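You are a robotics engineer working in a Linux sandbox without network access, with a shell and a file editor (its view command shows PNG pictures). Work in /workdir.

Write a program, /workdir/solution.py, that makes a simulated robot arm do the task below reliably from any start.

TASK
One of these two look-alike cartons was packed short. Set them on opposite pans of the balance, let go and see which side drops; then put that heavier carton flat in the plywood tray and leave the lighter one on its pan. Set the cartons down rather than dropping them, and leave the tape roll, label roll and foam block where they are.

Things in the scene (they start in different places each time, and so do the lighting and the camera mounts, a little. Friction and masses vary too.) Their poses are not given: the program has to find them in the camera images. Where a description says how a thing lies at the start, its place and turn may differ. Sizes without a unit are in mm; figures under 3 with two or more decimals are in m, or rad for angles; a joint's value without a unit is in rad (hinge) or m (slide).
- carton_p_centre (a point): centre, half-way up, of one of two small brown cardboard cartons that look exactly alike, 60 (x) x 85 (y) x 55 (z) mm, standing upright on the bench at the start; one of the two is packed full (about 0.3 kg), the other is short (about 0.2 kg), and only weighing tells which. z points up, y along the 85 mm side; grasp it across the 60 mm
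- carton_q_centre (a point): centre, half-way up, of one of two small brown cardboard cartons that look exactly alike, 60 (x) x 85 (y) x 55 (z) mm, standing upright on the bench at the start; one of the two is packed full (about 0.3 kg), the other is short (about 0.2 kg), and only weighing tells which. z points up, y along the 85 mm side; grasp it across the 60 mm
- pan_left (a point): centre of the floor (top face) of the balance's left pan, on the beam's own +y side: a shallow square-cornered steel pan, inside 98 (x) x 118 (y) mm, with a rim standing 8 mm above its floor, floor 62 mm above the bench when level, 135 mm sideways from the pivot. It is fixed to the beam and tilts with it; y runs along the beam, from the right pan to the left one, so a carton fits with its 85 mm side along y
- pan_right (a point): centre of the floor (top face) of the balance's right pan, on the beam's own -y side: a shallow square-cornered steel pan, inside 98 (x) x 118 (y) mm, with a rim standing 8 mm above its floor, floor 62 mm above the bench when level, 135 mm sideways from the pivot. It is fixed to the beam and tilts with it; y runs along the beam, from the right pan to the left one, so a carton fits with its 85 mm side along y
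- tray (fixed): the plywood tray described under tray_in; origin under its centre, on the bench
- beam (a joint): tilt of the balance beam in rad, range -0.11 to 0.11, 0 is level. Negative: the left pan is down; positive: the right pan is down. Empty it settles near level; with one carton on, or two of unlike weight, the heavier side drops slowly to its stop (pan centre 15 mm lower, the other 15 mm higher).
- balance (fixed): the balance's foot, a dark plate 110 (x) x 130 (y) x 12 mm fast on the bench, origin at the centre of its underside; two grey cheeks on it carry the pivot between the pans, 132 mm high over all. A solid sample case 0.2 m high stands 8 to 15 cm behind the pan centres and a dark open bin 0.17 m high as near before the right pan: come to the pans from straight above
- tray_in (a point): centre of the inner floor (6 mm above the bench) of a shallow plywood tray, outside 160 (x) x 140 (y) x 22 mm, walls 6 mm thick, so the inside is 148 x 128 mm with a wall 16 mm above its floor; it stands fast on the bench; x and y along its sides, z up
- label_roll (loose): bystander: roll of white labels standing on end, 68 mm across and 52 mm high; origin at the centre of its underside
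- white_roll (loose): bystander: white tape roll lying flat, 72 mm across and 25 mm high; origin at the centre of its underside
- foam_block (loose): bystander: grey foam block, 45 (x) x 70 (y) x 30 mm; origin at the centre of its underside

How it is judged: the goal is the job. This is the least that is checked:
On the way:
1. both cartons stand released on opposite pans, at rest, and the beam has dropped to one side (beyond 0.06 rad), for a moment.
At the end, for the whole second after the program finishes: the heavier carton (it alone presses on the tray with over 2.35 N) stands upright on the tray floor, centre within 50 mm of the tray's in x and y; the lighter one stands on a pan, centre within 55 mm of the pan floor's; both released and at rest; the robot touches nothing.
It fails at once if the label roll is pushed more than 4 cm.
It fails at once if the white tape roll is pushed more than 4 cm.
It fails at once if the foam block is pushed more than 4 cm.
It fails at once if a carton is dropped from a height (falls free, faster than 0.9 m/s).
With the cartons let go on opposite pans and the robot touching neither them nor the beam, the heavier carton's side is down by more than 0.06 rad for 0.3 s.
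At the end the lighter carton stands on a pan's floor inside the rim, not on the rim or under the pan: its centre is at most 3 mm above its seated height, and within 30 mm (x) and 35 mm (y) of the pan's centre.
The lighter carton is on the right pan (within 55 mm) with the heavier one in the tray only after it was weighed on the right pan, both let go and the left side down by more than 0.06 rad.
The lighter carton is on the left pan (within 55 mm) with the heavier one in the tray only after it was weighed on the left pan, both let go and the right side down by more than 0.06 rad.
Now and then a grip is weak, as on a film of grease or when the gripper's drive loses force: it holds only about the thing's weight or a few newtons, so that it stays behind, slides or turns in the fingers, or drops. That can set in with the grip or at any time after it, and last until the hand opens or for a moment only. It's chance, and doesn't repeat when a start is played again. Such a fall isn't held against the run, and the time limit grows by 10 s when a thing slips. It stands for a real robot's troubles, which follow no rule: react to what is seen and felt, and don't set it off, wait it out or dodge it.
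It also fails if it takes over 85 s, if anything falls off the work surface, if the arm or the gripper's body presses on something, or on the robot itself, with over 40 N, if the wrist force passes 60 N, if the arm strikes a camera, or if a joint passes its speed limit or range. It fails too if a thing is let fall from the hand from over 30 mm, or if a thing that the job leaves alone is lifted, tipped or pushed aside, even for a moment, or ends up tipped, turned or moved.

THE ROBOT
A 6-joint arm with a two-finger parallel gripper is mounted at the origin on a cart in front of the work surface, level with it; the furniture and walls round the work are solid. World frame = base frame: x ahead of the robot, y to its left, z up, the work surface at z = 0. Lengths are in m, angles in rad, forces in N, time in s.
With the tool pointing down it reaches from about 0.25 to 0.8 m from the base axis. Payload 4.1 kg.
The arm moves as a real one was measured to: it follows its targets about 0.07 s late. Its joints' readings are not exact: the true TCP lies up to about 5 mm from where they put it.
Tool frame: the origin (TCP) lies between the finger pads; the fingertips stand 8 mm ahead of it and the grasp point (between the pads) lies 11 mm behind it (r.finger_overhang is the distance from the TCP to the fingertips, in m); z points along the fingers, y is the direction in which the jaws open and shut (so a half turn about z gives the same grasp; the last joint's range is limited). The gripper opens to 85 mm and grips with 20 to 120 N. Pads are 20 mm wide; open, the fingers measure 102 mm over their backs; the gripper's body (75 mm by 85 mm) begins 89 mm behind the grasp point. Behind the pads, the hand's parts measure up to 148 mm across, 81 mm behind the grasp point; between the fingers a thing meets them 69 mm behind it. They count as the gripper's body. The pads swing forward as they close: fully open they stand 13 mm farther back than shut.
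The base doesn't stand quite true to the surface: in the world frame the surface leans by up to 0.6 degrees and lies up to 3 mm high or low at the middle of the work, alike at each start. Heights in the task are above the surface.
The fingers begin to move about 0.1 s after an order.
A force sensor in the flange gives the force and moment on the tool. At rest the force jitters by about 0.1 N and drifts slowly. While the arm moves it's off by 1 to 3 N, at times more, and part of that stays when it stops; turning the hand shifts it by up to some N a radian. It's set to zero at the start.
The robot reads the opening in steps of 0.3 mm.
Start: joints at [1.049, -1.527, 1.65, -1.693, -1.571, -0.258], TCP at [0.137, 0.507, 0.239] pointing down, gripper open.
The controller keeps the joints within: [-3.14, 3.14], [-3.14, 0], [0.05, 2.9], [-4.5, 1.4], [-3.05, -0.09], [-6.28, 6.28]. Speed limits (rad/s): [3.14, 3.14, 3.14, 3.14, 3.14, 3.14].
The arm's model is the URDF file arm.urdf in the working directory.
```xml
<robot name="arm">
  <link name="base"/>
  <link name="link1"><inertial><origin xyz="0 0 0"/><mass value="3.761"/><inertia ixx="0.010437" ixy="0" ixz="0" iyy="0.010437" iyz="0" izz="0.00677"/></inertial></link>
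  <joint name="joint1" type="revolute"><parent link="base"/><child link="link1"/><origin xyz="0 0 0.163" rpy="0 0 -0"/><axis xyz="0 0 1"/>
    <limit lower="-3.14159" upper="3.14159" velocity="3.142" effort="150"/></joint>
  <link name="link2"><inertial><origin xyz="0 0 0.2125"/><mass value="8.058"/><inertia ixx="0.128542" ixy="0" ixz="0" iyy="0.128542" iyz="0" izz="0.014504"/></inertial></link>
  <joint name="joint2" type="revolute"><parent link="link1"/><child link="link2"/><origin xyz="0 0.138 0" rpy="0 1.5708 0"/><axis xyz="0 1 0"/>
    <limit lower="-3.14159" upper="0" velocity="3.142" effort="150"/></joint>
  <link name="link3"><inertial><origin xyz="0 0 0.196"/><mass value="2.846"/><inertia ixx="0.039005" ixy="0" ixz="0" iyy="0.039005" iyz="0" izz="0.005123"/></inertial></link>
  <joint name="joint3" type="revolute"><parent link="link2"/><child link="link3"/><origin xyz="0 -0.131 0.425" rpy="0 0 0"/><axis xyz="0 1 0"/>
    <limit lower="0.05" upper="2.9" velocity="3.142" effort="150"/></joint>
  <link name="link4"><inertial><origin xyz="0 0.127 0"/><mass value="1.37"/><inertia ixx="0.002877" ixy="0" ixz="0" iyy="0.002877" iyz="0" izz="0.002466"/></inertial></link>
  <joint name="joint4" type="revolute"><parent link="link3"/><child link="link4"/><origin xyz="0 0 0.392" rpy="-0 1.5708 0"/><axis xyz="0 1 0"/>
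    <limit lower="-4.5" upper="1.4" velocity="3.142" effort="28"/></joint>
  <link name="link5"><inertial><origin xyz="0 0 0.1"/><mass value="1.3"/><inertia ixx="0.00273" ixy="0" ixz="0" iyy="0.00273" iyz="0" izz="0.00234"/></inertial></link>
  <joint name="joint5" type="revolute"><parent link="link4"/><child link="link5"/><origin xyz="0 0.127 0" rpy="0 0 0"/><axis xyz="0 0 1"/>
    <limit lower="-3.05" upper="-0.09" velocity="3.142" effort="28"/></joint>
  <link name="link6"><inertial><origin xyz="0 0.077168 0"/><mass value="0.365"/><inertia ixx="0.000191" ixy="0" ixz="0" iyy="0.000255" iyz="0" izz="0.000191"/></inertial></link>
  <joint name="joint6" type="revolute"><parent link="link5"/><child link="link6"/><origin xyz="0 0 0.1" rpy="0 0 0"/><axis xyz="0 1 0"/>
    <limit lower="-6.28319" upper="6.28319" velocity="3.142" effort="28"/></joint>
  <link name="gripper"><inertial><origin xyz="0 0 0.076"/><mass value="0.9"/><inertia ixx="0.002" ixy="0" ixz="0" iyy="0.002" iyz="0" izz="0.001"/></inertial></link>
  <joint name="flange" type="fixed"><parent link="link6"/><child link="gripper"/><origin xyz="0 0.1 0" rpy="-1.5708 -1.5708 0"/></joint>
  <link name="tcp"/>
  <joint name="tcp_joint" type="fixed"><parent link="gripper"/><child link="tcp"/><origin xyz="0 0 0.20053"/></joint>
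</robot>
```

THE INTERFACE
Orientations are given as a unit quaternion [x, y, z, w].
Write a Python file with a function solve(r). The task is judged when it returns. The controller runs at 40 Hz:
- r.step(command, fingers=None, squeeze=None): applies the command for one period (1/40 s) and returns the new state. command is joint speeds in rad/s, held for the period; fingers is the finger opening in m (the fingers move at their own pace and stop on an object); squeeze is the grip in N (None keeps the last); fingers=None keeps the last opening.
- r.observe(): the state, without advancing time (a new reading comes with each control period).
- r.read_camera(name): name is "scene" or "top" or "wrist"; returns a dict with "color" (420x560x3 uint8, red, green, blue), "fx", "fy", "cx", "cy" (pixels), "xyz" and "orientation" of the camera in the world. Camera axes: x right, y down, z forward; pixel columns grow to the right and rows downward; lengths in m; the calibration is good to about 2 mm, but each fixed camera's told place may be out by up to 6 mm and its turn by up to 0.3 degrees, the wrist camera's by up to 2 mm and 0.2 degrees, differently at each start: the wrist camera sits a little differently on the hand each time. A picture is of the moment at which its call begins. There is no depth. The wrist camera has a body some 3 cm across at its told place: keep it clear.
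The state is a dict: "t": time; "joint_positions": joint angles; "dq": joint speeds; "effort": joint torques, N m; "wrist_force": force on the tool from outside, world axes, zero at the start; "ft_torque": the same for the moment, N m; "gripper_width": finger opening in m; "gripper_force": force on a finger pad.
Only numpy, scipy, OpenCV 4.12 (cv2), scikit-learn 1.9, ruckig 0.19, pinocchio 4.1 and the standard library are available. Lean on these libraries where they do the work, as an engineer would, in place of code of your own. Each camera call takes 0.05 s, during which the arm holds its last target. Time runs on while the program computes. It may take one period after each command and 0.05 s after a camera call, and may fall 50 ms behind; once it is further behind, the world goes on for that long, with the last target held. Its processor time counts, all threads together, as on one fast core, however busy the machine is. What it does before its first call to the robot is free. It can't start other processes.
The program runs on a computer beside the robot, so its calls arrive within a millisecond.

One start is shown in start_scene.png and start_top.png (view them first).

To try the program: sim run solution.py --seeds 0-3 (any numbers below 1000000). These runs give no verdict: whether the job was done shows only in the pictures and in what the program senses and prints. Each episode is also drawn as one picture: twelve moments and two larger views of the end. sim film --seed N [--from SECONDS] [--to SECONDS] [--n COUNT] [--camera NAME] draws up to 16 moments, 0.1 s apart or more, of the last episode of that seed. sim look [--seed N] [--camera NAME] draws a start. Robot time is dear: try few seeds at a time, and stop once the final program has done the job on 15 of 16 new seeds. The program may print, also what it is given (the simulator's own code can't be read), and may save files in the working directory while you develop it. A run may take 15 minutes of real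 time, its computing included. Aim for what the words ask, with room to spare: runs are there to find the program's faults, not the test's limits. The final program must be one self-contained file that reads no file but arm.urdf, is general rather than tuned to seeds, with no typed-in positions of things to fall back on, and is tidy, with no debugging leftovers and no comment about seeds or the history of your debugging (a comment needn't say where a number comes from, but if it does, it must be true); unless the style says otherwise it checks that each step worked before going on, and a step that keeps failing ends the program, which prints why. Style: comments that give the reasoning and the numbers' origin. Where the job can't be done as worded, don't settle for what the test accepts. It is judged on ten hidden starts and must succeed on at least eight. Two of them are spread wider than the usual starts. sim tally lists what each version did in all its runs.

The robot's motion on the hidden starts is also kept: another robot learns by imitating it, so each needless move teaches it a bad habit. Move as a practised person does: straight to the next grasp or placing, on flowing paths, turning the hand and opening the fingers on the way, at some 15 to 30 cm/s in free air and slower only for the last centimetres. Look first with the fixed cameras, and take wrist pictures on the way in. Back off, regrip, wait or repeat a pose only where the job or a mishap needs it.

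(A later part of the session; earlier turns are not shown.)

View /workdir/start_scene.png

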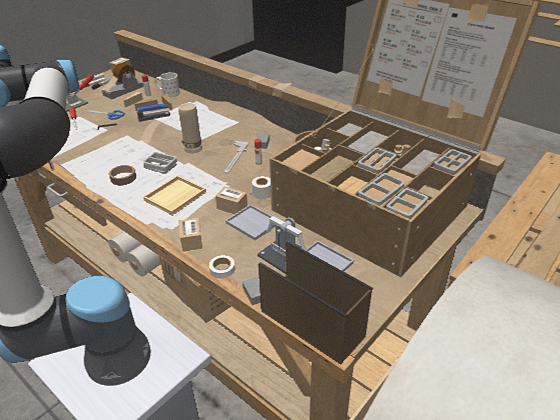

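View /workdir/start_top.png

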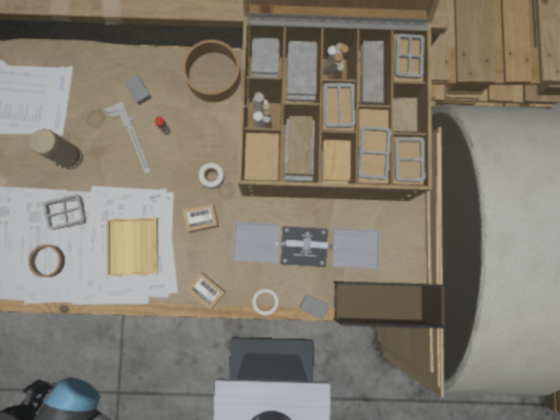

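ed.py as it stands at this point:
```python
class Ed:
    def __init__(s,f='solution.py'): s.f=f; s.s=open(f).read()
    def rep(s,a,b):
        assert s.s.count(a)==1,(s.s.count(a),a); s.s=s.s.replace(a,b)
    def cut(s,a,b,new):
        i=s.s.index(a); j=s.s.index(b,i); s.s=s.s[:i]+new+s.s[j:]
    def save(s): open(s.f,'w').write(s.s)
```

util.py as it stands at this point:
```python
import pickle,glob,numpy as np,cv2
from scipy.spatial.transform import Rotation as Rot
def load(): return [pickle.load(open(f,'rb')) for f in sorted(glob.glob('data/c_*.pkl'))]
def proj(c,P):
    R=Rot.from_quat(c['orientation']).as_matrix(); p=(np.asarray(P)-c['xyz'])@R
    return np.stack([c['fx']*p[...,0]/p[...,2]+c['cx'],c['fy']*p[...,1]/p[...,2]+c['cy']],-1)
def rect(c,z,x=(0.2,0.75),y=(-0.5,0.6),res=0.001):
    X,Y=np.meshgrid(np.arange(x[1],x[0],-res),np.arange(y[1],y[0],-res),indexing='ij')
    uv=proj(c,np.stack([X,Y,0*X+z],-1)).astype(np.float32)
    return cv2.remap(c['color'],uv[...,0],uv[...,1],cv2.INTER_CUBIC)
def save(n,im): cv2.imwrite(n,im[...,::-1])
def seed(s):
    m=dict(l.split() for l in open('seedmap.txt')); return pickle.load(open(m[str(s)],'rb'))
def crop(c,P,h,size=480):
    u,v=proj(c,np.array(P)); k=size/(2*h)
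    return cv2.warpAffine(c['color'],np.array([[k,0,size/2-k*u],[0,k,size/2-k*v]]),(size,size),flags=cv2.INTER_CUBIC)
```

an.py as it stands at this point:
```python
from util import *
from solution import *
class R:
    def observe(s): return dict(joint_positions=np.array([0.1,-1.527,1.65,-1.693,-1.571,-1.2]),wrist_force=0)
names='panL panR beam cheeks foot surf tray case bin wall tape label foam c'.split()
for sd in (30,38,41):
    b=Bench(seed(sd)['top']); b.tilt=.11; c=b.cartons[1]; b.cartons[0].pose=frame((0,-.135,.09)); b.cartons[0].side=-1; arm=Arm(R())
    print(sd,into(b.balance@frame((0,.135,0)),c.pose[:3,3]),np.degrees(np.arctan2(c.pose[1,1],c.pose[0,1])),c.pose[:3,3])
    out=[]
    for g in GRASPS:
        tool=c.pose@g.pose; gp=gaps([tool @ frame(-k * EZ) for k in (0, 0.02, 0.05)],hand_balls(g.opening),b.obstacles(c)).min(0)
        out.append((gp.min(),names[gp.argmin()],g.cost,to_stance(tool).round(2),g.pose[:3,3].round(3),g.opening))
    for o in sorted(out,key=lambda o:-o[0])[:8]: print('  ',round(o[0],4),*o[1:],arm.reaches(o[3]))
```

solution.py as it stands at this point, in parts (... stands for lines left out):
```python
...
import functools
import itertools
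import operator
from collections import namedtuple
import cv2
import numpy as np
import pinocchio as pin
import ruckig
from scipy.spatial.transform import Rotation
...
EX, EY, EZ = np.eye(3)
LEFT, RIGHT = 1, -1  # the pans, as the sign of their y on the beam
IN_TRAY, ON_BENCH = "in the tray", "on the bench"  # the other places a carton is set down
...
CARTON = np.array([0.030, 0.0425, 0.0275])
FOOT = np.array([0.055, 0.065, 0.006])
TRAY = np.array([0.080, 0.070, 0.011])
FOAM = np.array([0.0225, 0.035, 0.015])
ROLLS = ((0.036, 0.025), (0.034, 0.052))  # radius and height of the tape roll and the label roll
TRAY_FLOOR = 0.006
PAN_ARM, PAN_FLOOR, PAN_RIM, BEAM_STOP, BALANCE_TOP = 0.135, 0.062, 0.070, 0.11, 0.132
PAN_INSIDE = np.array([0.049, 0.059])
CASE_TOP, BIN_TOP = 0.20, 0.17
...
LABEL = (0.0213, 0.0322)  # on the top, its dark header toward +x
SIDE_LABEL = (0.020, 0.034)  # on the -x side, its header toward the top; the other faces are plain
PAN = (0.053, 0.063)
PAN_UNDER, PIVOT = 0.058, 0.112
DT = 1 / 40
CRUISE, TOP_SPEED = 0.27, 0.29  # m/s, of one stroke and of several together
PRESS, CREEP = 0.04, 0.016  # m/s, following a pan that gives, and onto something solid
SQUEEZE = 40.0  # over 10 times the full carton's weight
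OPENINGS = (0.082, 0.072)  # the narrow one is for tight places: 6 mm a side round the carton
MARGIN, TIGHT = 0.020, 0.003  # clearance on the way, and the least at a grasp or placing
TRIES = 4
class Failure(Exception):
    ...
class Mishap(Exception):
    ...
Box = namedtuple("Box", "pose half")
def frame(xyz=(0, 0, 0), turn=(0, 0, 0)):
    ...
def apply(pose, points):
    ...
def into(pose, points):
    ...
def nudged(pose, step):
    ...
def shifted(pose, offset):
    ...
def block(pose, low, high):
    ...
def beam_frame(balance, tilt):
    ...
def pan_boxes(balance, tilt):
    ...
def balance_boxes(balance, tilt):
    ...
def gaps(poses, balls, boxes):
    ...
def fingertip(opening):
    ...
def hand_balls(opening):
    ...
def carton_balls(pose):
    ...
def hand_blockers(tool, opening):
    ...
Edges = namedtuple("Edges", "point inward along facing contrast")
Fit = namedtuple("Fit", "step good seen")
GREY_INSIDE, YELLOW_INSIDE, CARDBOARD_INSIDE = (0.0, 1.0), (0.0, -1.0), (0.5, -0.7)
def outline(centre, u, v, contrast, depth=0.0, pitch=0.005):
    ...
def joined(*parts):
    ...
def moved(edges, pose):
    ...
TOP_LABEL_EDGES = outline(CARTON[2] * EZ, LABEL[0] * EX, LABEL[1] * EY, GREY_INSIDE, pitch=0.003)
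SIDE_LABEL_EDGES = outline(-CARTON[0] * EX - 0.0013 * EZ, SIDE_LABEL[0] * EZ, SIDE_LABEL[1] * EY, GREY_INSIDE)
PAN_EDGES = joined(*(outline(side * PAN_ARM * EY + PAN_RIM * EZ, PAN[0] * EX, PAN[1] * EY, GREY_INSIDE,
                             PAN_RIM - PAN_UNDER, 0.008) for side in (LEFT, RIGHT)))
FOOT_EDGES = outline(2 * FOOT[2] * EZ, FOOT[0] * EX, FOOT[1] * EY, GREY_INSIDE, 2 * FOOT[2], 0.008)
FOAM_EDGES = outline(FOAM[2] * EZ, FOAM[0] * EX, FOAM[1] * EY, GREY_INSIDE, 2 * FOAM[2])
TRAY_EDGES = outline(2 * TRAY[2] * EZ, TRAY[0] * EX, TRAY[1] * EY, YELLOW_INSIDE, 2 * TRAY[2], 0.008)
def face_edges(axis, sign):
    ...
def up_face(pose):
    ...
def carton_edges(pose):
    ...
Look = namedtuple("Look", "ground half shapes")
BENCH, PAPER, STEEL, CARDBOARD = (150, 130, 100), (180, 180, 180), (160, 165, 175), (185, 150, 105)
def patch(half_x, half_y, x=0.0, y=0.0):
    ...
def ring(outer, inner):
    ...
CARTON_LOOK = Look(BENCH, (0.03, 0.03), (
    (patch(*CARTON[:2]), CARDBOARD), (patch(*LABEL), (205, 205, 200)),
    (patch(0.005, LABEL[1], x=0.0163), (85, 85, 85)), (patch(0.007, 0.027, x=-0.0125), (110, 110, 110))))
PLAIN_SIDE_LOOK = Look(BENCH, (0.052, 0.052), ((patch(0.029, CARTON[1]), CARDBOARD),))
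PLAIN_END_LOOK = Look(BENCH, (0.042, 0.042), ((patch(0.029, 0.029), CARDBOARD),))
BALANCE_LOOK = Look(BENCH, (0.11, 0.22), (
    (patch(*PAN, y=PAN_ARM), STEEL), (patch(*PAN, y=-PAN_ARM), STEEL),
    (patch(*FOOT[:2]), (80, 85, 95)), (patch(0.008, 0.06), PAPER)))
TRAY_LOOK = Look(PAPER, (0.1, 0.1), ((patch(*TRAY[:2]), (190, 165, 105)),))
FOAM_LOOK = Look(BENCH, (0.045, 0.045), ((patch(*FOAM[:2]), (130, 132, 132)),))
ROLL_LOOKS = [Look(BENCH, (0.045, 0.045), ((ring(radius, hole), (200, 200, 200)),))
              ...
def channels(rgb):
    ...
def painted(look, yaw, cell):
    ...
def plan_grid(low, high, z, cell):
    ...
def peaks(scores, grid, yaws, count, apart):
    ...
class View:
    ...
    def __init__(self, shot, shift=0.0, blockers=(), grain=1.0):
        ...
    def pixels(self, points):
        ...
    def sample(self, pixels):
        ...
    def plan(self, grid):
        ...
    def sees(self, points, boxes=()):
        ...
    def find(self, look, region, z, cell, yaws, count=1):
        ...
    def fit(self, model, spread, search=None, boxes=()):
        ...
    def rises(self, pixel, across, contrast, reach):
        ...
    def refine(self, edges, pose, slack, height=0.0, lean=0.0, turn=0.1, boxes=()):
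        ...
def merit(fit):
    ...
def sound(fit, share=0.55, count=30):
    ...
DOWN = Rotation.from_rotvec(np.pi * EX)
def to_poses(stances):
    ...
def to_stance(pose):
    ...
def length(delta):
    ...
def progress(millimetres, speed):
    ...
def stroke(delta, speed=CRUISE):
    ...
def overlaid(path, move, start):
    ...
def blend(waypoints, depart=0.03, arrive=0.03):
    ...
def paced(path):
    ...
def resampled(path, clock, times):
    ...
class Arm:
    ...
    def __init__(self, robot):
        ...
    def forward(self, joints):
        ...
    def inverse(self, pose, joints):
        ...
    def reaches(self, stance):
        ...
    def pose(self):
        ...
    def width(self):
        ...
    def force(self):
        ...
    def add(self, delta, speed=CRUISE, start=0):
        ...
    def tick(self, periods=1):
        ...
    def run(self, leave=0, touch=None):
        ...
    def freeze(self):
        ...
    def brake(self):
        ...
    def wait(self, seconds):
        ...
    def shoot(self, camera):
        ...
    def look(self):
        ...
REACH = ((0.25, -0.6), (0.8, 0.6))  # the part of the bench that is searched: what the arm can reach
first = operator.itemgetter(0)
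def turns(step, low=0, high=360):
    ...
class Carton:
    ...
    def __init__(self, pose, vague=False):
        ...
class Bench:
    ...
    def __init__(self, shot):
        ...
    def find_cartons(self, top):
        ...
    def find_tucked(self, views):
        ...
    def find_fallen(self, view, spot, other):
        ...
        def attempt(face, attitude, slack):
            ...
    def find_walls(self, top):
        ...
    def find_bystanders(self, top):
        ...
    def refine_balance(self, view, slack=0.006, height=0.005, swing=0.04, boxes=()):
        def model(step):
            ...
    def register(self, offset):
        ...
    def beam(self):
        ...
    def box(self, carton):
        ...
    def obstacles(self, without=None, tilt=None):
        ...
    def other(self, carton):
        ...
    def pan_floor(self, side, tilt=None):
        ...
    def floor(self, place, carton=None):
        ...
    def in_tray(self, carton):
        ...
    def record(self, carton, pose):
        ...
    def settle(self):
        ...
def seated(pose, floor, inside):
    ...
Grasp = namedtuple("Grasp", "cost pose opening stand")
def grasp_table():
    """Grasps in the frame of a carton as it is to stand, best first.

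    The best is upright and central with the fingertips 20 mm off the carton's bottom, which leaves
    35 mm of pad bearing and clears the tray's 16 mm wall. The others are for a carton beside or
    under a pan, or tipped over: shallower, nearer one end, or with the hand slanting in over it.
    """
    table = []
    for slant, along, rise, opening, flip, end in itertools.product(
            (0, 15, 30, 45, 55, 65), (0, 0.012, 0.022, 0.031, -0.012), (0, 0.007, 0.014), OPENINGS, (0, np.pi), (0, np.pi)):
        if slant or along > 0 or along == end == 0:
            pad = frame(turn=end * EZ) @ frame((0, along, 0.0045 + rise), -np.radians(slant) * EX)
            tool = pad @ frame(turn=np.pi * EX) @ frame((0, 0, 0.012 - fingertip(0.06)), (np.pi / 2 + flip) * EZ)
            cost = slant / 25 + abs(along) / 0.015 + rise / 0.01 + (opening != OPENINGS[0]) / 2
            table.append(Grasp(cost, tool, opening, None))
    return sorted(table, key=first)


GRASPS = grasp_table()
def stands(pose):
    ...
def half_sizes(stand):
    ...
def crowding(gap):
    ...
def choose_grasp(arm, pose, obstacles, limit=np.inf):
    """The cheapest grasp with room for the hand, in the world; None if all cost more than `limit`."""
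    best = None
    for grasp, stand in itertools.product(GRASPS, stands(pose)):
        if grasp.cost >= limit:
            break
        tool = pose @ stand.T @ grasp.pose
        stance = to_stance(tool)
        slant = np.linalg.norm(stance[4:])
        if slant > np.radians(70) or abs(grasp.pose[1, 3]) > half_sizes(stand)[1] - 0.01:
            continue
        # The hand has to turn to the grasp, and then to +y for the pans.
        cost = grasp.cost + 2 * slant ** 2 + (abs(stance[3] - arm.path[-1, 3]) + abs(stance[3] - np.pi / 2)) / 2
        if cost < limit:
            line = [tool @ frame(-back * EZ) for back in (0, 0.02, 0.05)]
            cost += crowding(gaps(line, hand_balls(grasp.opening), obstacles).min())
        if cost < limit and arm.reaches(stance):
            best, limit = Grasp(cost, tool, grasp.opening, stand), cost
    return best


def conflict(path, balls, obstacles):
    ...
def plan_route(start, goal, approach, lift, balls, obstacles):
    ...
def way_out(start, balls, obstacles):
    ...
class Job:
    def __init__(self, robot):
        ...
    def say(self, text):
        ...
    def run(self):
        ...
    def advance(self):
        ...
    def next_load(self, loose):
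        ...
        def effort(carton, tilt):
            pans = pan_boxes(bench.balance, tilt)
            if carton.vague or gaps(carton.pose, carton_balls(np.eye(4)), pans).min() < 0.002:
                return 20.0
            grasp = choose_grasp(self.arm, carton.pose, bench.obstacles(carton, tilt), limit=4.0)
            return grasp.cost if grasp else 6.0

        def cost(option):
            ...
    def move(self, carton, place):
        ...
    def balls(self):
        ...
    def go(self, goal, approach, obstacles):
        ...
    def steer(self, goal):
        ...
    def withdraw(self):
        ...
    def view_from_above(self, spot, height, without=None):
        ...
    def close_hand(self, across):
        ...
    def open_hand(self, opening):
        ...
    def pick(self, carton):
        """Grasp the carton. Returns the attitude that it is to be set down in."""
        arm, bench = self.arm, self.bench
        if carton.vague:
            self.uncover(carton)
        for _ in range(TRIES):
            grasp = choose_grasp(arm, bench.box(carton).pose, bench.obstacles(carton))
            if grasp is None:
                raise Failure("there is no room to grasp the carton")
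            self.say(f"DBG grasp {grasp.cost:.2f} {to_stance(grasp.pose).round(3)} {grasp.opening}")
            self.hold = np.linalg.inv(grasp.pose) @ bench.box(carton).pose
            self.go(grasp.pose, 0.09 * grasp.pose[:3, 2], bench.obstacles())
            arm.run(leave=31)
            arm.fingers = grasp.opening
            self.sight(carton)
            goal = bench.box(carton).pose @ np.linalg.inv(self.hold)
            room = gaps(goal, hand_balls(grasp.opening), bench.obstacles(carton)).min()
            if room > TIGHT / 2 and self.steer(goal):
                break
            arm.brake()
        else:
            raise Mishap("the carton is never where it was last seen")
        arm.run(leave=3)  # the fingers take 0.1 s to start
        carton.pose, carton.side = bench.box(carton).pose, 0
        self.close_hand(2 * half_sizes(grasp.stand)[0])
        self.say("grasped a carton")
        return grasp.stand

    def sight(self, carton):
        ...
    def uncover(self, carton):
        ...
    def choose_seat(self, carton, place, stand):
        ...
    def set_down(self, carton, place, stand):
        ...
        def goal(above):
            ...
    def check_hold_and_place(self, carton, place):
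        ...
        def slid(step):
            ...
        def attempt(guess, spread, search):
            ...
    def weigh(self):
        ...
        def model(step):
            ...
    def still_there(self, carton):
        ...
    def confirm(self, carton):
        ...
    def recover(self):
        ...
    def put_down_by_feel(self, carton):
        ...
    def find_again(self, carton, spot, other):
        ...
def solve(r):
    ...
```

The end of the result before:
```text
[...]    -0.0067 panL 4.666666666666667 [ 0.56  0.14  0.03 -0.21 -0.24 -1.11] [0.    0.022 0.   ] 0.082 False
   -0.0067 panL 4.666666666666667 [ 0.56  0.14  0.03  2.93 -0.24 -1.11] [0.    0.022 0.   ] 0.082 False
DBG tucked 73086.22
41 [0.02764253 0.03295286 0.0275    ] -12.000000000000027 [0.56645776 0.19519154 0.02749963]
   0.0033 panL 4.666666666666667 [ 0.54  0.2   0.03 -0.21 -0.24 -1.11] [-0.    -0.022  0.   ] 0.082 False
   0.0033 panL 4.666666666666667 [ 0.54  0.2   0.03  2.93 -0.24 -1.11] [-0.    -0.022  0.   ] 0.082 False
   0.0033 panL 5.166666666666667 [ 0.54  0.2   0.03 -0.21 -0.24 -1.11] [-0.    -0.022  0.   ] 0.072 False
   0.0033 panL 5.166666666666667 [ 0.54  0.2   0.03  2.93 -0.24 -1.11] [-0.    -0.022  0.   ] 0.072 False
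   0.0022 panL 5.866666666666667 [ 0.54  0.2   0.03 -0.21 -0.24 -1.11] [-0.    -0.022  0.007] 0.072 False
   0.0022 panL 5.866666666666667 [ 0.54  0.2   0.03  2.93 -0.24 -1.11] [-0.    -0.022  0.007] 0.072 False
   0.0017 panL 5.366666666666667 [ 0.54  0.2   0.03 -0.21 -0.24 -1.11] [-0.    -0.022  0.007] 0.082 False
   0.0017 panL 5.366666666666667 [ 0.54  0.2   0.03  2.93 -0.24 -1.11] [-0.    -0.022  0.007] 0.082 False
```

```bash
cd /workdir; python3 - <<'E'
from ed import Ed
e=Ed()
e.cut("    for slant, along, rise, opening, flip, end in","            pad = frame(",'''    for slant, along, rise, opening, flip, end in itertools.product(
            (0, 15, 30, 45, 55, 65), (0, 0.012, 0.022, 0.03, 0.036, 0.042, -0.012), (0, 0.007, 0.014),
            OPENINGS, (0, np.pi), (0, np.pi)):
        repeat = slant == 0 and (along < 0 or along == 0 < end)
        off_the_corner = along > 0.03 and slant > 30 or rise > 0.01 and slant > 30
        if not repeat and not off_the_corner:
''')
e.rep("> half_sizes(stand)[1] - 0.01:","> half_sizes(stand)[1]:")
e.cut("            pans = pan_boxes(bench.balance, tilt)\n            if carton.vague","            grasp = choose_grasp",'''            if gaps(carton.pose, carton_balls(np.eye(4)), pan_boxes(bench.balance, tilt)).min() < 0.002:
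                return 100.0  # the pan would come down on it
''')
e.rep("            if gaps(carton.pose, carton_balls(np.eye(4)), pan_boxes(bench.balance, tilt)).min() < 0.002:\n                return 100.0  # the pan would come down on it\n",
'''            pans = [Box(pose @ frame(0.02 * EZ), half + 0.02 * EZ) for pose, half in pan_boxes(bench.balance, tilt)]
            if gaps(carton.pose, carton_balls(np.eye(4)), pans).min() < 0.002:
                return 100.0  # the pan would come down on it
''')
e.save()
E
cat > an.py <<'E'
from util import *
from solution import *
import time
class R:
    def observe(s): return dict(joint_positions=np.array([0.1,-1.527,1.65,-1.693,-1.571,-1.2]),wrist_force=0)
rng=np.random.default_rng(0); res=[]
for sd in (27,30,38,41,58,34,28,50):
    b=Bench(seed(sd)['top']); b.tilt=.11; c=b.cartons[1]; b.cartons[0].pose=frame((0,-.135,.09)); b.cartons[0].side=-1; arm=Arm(R()); n=0
    while n<12:
        c.pose=frame((rng.uniform(.37,.68),rng.uniform(.125,.255),.0275),rng.uniform(0,6.28)*EZ)
        if gaps(c.pose,carton_balls(np.eye(4)),[Box(p,h+.03*EZ) for p,h in pan_boxes(b.balance,0)]).min()>0 or gaps(c.pose,carton_balls(np.eye(4)),b.obstacles(c)[2:5]).min()<.01: continue
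        n+=1; t=time.process_time(); g=choose_grasp(arm,c.pose,b.obstacles(c)); t=time.process_time()-t; w=''
        if g:
            try: w=way_out(to_stance(g.pose),np.r_[hand_balls(.06),carton_balls(np.linalg.inv(g.pose)@c.pose)],b.obstacles(c))
            except Mishap: w='BOXED'
        res.append(bool(g) and not isinstance(w,str))
        print(sd,into(b.balance@frame((0,.135,0)),c.pose[:3,3])[:2].round(3),round(np.degrees(np.arctan2(c.pose[1,1],c.pose[0,1]))%180),g and (round(float(g.cost),1),to_stance(g.pose)[3:].round(2)),w if w is None or isinstance(w,str) else w[:2].round(2),round(t,2))
print(np.mean(res))
E
python3 an.py; python3 mock.py 30 38 41 | grep -v "^ "
```

```text
27 [0.009 0.088] 72 (2.1, array([ 1.26, -0.5 ,  0.16])) [0.03 0.05] 0.08
27 [0.031 0.089] 123 (2.2, array([ 2.14, -0.  , -0.  ])) [0.   0.04] 0.05
27 [0.004 0.105] 41 (3.9, array([ 0.71, -0.17,  0.2 ])) [0.02 0.03] 0.25
27 [0.084 0.078] 99 (1.0, array([ 1.73, -0.26, -0.04])) [0.02 0.  ] 0.02
27 [0.064 0.068] 83 (0.9, array([ 1.45, -0.26,  0.03])) [0.06 0.  ] 0.01
27 [0.077 0.054] 8 (1.8, array([ 0.14, -0.  ,  0.  ])) [0.03 0.05] 0.01
27 [0.079 0.066] 51 (0.5, array([ 0.89,  0.  , -0.  ])) [0.04 0.  ] 0.0
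27 [0.014 0.089] 51 (3.1, array([ 0.89, -0.41,  0.33])) [0.   0.04] 0.12
27 [0.073 0.056] 167 (3.0, array([2.91, 0.06, 0.25])) [0.03 0.05] 0.07
27 [-0.017  0.083] 96 (1.0, array([ 1.68, -0.26, -0.03])) [0.03 0.05] 0.01
27 [0.084 0.077] 81 (0.1, array([ 1.41, -0.  ,  0.  ])) [0.04 0.  ] 0.01
27 [0.029 0.09 ] 67 (1.0, array([ 1.18, -0.24,  0.1 ])) [0.05 0.03] 0.02
DBG tucked 40096.812
30 [-0.064  0.003] 26 (3.7, array([ 0.46,  0.  , -0.  ])) [-0.06  0.1 ] 0.17
30 [-0.024  0.071] 75 (3.3, array([ 1.31, -0.25,  0.07])) [-0.07  0.04] 0.18
30 [0.073 0.002] 10 (2.0, array([ 0.17, -0.04,  0.26])) [0.04 0.  ] 0.02
30 [-0.026  0.07 ] 103 (1.8, array([ 1.79, -0.  , -0.  ])) [0.   0.06] 0.04
30 [0.077 0.032] 13 (1.2, array([ 0.23,  0.  , -0.  ])) [0.04 0.  ] 0.01
30 [-0.004  0.081] 160 (4.9, array([ 2.8 , -0.09, -0.25])) [0.03 0.05] 0.31
30 [0.091 0.08 ] 85 (0.1, array([ 1.48,  0.  , -0.  ])) [0.02 0.  ] 0.0
30 [0.058 0.009] 146 None  0.91
30 [0.035 0.057] 113 (3.3, array([ 1.97, -0.24, -0.1 ])) [0.07 0.04] 0.14
30 [-0.015  0.076] 14 (5.4, array([ 0.24,  0.13, -0.51])) [0.   0.06] 0.53
30 [ 0.096 -0.008] 132 (3.4, array([2.31, 0.19, 0.18])) [0.03 0.05] 0.14
30 [0.083 0.078] 168 (2.2, array([2.93, 0.05, 0.26])) [0.01 0.02] 0.02
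DBG tucked 155521.25
38 [-0.044  0.044] 10 (4.0, array([ 0.17,  0.04, -0.26])) [0.   0.08] 0.26
38 [-0.058  0.08 ] 100 (0.3, array([1.74, 0.  , 0.  ])) [0.   0.04] 0.0
38 [-0.06   0.088] 153 (1.2, array([2.67, 0.  , 0.  ])) [0.   0.04] 0.0
38 [0.005 0.059] 134 (5.3, array([ 2.35, -0.37, -0.37])) [0.04 0.07] 0.42
38 [0.015 0.053] 19 (4.2, array([ 0.33, -0.09,  0.25])) [0.04 0.07] 0.26
38 [-0.001  0.088] 130 (3.6, array([ 2.27, -0.2 , -0.17])) [0.03 0.05] 0.18
38 [-0.051  0.079] 85 (0.9, array([ 1.48, -0.26,  0.02])) [0.03 0.05] 0.02
38 [0.018 0.076] 30 (3.4, array([ 0.52, -0.  ,  0.  ])) [0.03 0.05] 0.13
38 [0.035 0.042] 66 (2.5, array([ 1.15, -0.24,  0.11])) [0.09 0.05] 0.09
38 [0.066 0.091] 27 (1.0, array([ 0.46,  0.  , -0.  ])) [0.04 0.  ] 0.0
38 [0.053 0.074] 90 (1.6, array([ 1.56, -0.  ,  0.  ])) [0.04 0.  ] 0.03
38 [-0.008  0.033] 11 None  0.86
DBG tucked 73086.22
41 [0.017 0.058] 143 (7.0, array([ 2.5 , -0.58, -0.77])) [0.04 0.07] 0.62
41 [-0.079  0.066] 114 (1.3, array([ 2.  , -0.24, -0.11])) [-0.03  0.02] 0.02
41 [-0.077  0.001] 144 (3.7, array([ 2.52, -0.31, -0.42])) [-0.04  0.  ] 0.15
41 [-0.083  0.084] 7 (1.3, array([ 0.13,  0.  , -0.  ])) [0.   0.04] 0.01
41 [0.04  0.036] 136 None  0.98
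41 [ 0.105 -0.021] 144 (3.3, array([ 2.51, -0.15, -0.21])) [0.02 0.03] 0.11
41 [-0.053  0.031] 168 (3.5, array([ 2.93, -0.  , -0.  ])) [-0.06  0.  ] 0.1
41 [-0.061 -0.001] 11 (2.7, array([ 0.2,  0. , -0. ])) [-0.05  0.03] 0.05
41 [0.022 0.05 ] 148 (7.6, array([ 2.58, -0.51, -0.81])) [0.04 0.07] 0.72
41 [0.078 0.035] 137 (4.6, array([2.39, 0.  , 0.  ])) [0.03 0.02] 0.39
41 [-0.019  0.083] 75 (1.7, array([ 1.32, -0.25,  0.07])) [0.03 0.05] 0.05
41 [0.065 0.023] 165 (3.4, array([2.88, 0.  , 0.  ])) [0.05 0.03] 0.12
58 [-0.064  0.066] 6 (2.3, array([ 0.1 ,  0.03, -0.26])) [-0.05  0.03] 0.03
58 [0.04  0.036] 121 (8.5, array([ 2.11, -0.82, -0.49])) [0.07 0.04] 0.94
58 [-0.046  0.041] 173 (3.0, array([-0.12, -0.  , -0.  ])) [-0.07  0.04] 0.05
58 [-0.052  0.069] 0 (2.9, array([ 0.01,  0.  , -0.  ])) [-0.06  0.  ] 0.07
58 [-0.078  0.072] 99 (1.0, array([ 1.73, -0.26, -0.04])) [-0.03  0.02] 0.02
58 [-0.001  0.008] 170 (8.0, array([ 2.97, -0.17, -0.95])) [-0.12  0.  ] 0.96
58 [0.085 0.004] 45 (2.8, array([ 0.79, -0.19,  0.18])) [0.04 0.  ] 0.12
58 [0.023 0.05 ] 157 (9.2, array([ 2.75, -0.37, -0.89])) [-0.14  0.  ] 1.01
58 [-0.067 -0.001] 88 (10.4, array([ 4.67, -1.13,  0.04])) [-0.05  0.03] 0.91
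58 [-0.017  0.055] 152 (4.0, array([ 2.66, -0.12, -0.23])) [-0.1  0. ] 0.3
58 [-0.047 -0.019] 16 (3.4, array([ 0.28,  0.07, -0.25])) [-0.07  0.04] 0.17
58 [-0.032  0.074] 75 (2.3, array([ 1.31, -0.25,  0.07])) [-0.08  0.  ] 0.11
34 [0.097 0.015] 114 (8.6, array([ 1.99, -1.04, -0.46])) [0.   0.08] 0.97
34 [0.067 0.095] 9 (1.8, array([ 0.15,  0.  , -0.  ])) [0.04 0.  ] 0.01
34 [0.037 0.068] 84 (1.6, array([ 1.46, -0.  ,  0.  ])) [0.03 0.05] 0.04
34 [0.026 0.063] 90 (1.8, array([ 1.56, -0.26,  0.  ])) [0.   0.06] 0.12
34 [-0.023  0.09 ] 39 (4.9, array([ 0.68, -0.33,  0.41])) [0.   0.04] 0.6
34 [-0.078  0.035] 4 (1.4, array([ 0.07, -0.  ,  0.  ])) [-0.03  0.02] 0.01
34 [0.067 0.028] 96 (4.8, array([ 1.67, -0.52, -0.05])) [0.03 0.02] 0.47
34 [0.03  0.085] 82 (0.1, array([ 1.43, -0.  ,  0.  ])) [0.   0.04] 0.01
34 [-0.021  0.096] 162 (4.1, array([ 2.82, -0.08, -0.25])) [0.02 0.03] 0.24
34 [0.065 0.029] 179 None  0.96
34 [-0.051  0.055] 174 (3.0, array([-0.1, -0. , -0. ])) [0.   0.06] 0.07
34 [0.065 0.053] 146 None  0.84
28 [0.046 0.058] 58 (3.2, array([ 1.02, -0.22,  0.14])) [0.04 0.07] 0.18
28 [0.032 0.071] 16 None  0.84
28 [-0.024  0.088] 175 (4.8, array([-0.09, -0.02, -0.26])) [0.   0.04] 0.33
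28 [-0.024  0.068] 130 (2.3, array([ 2.26, -0.  , -0.  ])) [0.   0.08] 0.05
28 [0.083 0.094] 65 (0.3, array([ 1.14,  0.  , -0.  ])) [0.01 0.02] 0.0
28 [-0.015  0.067] 158 (4.5, array([ 2.75, -0.1 , -0.24])) [0.   0.06] 0.28
28 [0.029 0.055] 47 (4.2, array([ 0.81, -0.19,  0.18])) [0.   0.08] 0.31
28 [0.072 0.1  ] 25 (2.7, array([ 0.44, -0.22,  0.47])) [0.02 0.01] 0.07
28 [0.07  0.077] 102 (2.2, array([ 1.78, -0.26, -0.05])) [0.03 0.02] 0.06
28 [-0.033  0.066] 6 (4.9, array([ 0.1 ,  0.03, -0.26])) [0.   0.06] 0.38
28 [-0.065  0.045] 21 (3.3, array([ 0.37,  0.1 , -0.24])) [-0.03  0.05] 0.12
28 [0.056 0.047] 150 None  0.84
50 [0.049 0.098] 49 (0.6, array([ 0.85,  0.  , -0.  ])) [0.03 0.02] 0.0
50 [0.061 0.077] 32 (0.9, array([ 0.56,  0.  , -0.  ])) [0.03 0.05] 0.0
50 [0.07  0.082] 7 (2.6, array([ 3.26, -0.03,  0.26])) [0.03 0.02] 0.03
50 [0.052 0.091] 141 (4.2, array([ 2.46, -0.16, -0.2 ])) [0.03 0.02] 0.24
50 [-0.007  0.083] 28 (5.8, array([ 0.49, -0.24,  0.46])) [0.   0.04] 0.54
50 [0.018 0.093] 17 (4.4, array([ 0.29, -0.07,  0.25])) [0.02 0.03] 0.27
50 [0.063 0.093] 42 (0.7, array([ 0.73,  0.  , -0.  ])) [0.03 0.02] 0.01
50 [0.052 0.087] 141 (4.5, array([ 2.46, -0.33, -0.41])) [0.03 0.02] 0.29
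50 [0.064 0.092] 109 (1.2, array([ 1.9 , -0.25, -0.09])) [0.04 0.  ] 0.01
50 [0.065 0.084] 139 (4.5, array([ 2.43, -0.17, -0.2 ])) [0.01 0.02] 0.31
50 [0.044 0.085] 35 (1.6, array([ 0.61, -0.15,  0.21])) [0.   0.04] 0.02
50 [-0.015  0.088] 84 (0.9, array([ 1.46, -0.26,  0.03])) [0.   0.04] 0.02
0.9270833333333334
30 7.9 v1.2 ['1.31', '8.73'] ['0.96']  R1st 0.17/2.5s/18ms 0.17/1.9s/7ms ['  7.9 s  mishap: there is no clear path', 'giving up: recover']
DBG tucked 40096.812
giving up: recover

38 20.2 v1.4 ['0.87', '4.16', '0.05'] ['0.96', '1.41', '0.11'] pull R1st 0.18/2.6s/28ms 0.17/1.8s/10ms 0.17/1.7s/4ms 0.15/2.0s/9ms 0.16/1.6s/7ms 0.19/3.5s/30ms []
DBG tucked 155521.25

41 7.3 v1.6 ['1.36'] ['1.57']  R1st 0.18/2.5s/26ms 0.17/1.9s/19ms ['giving up: there is no room to grasp the carton']
DBG tucked 73086.22
giving up: there is no room to grasp the carton
```

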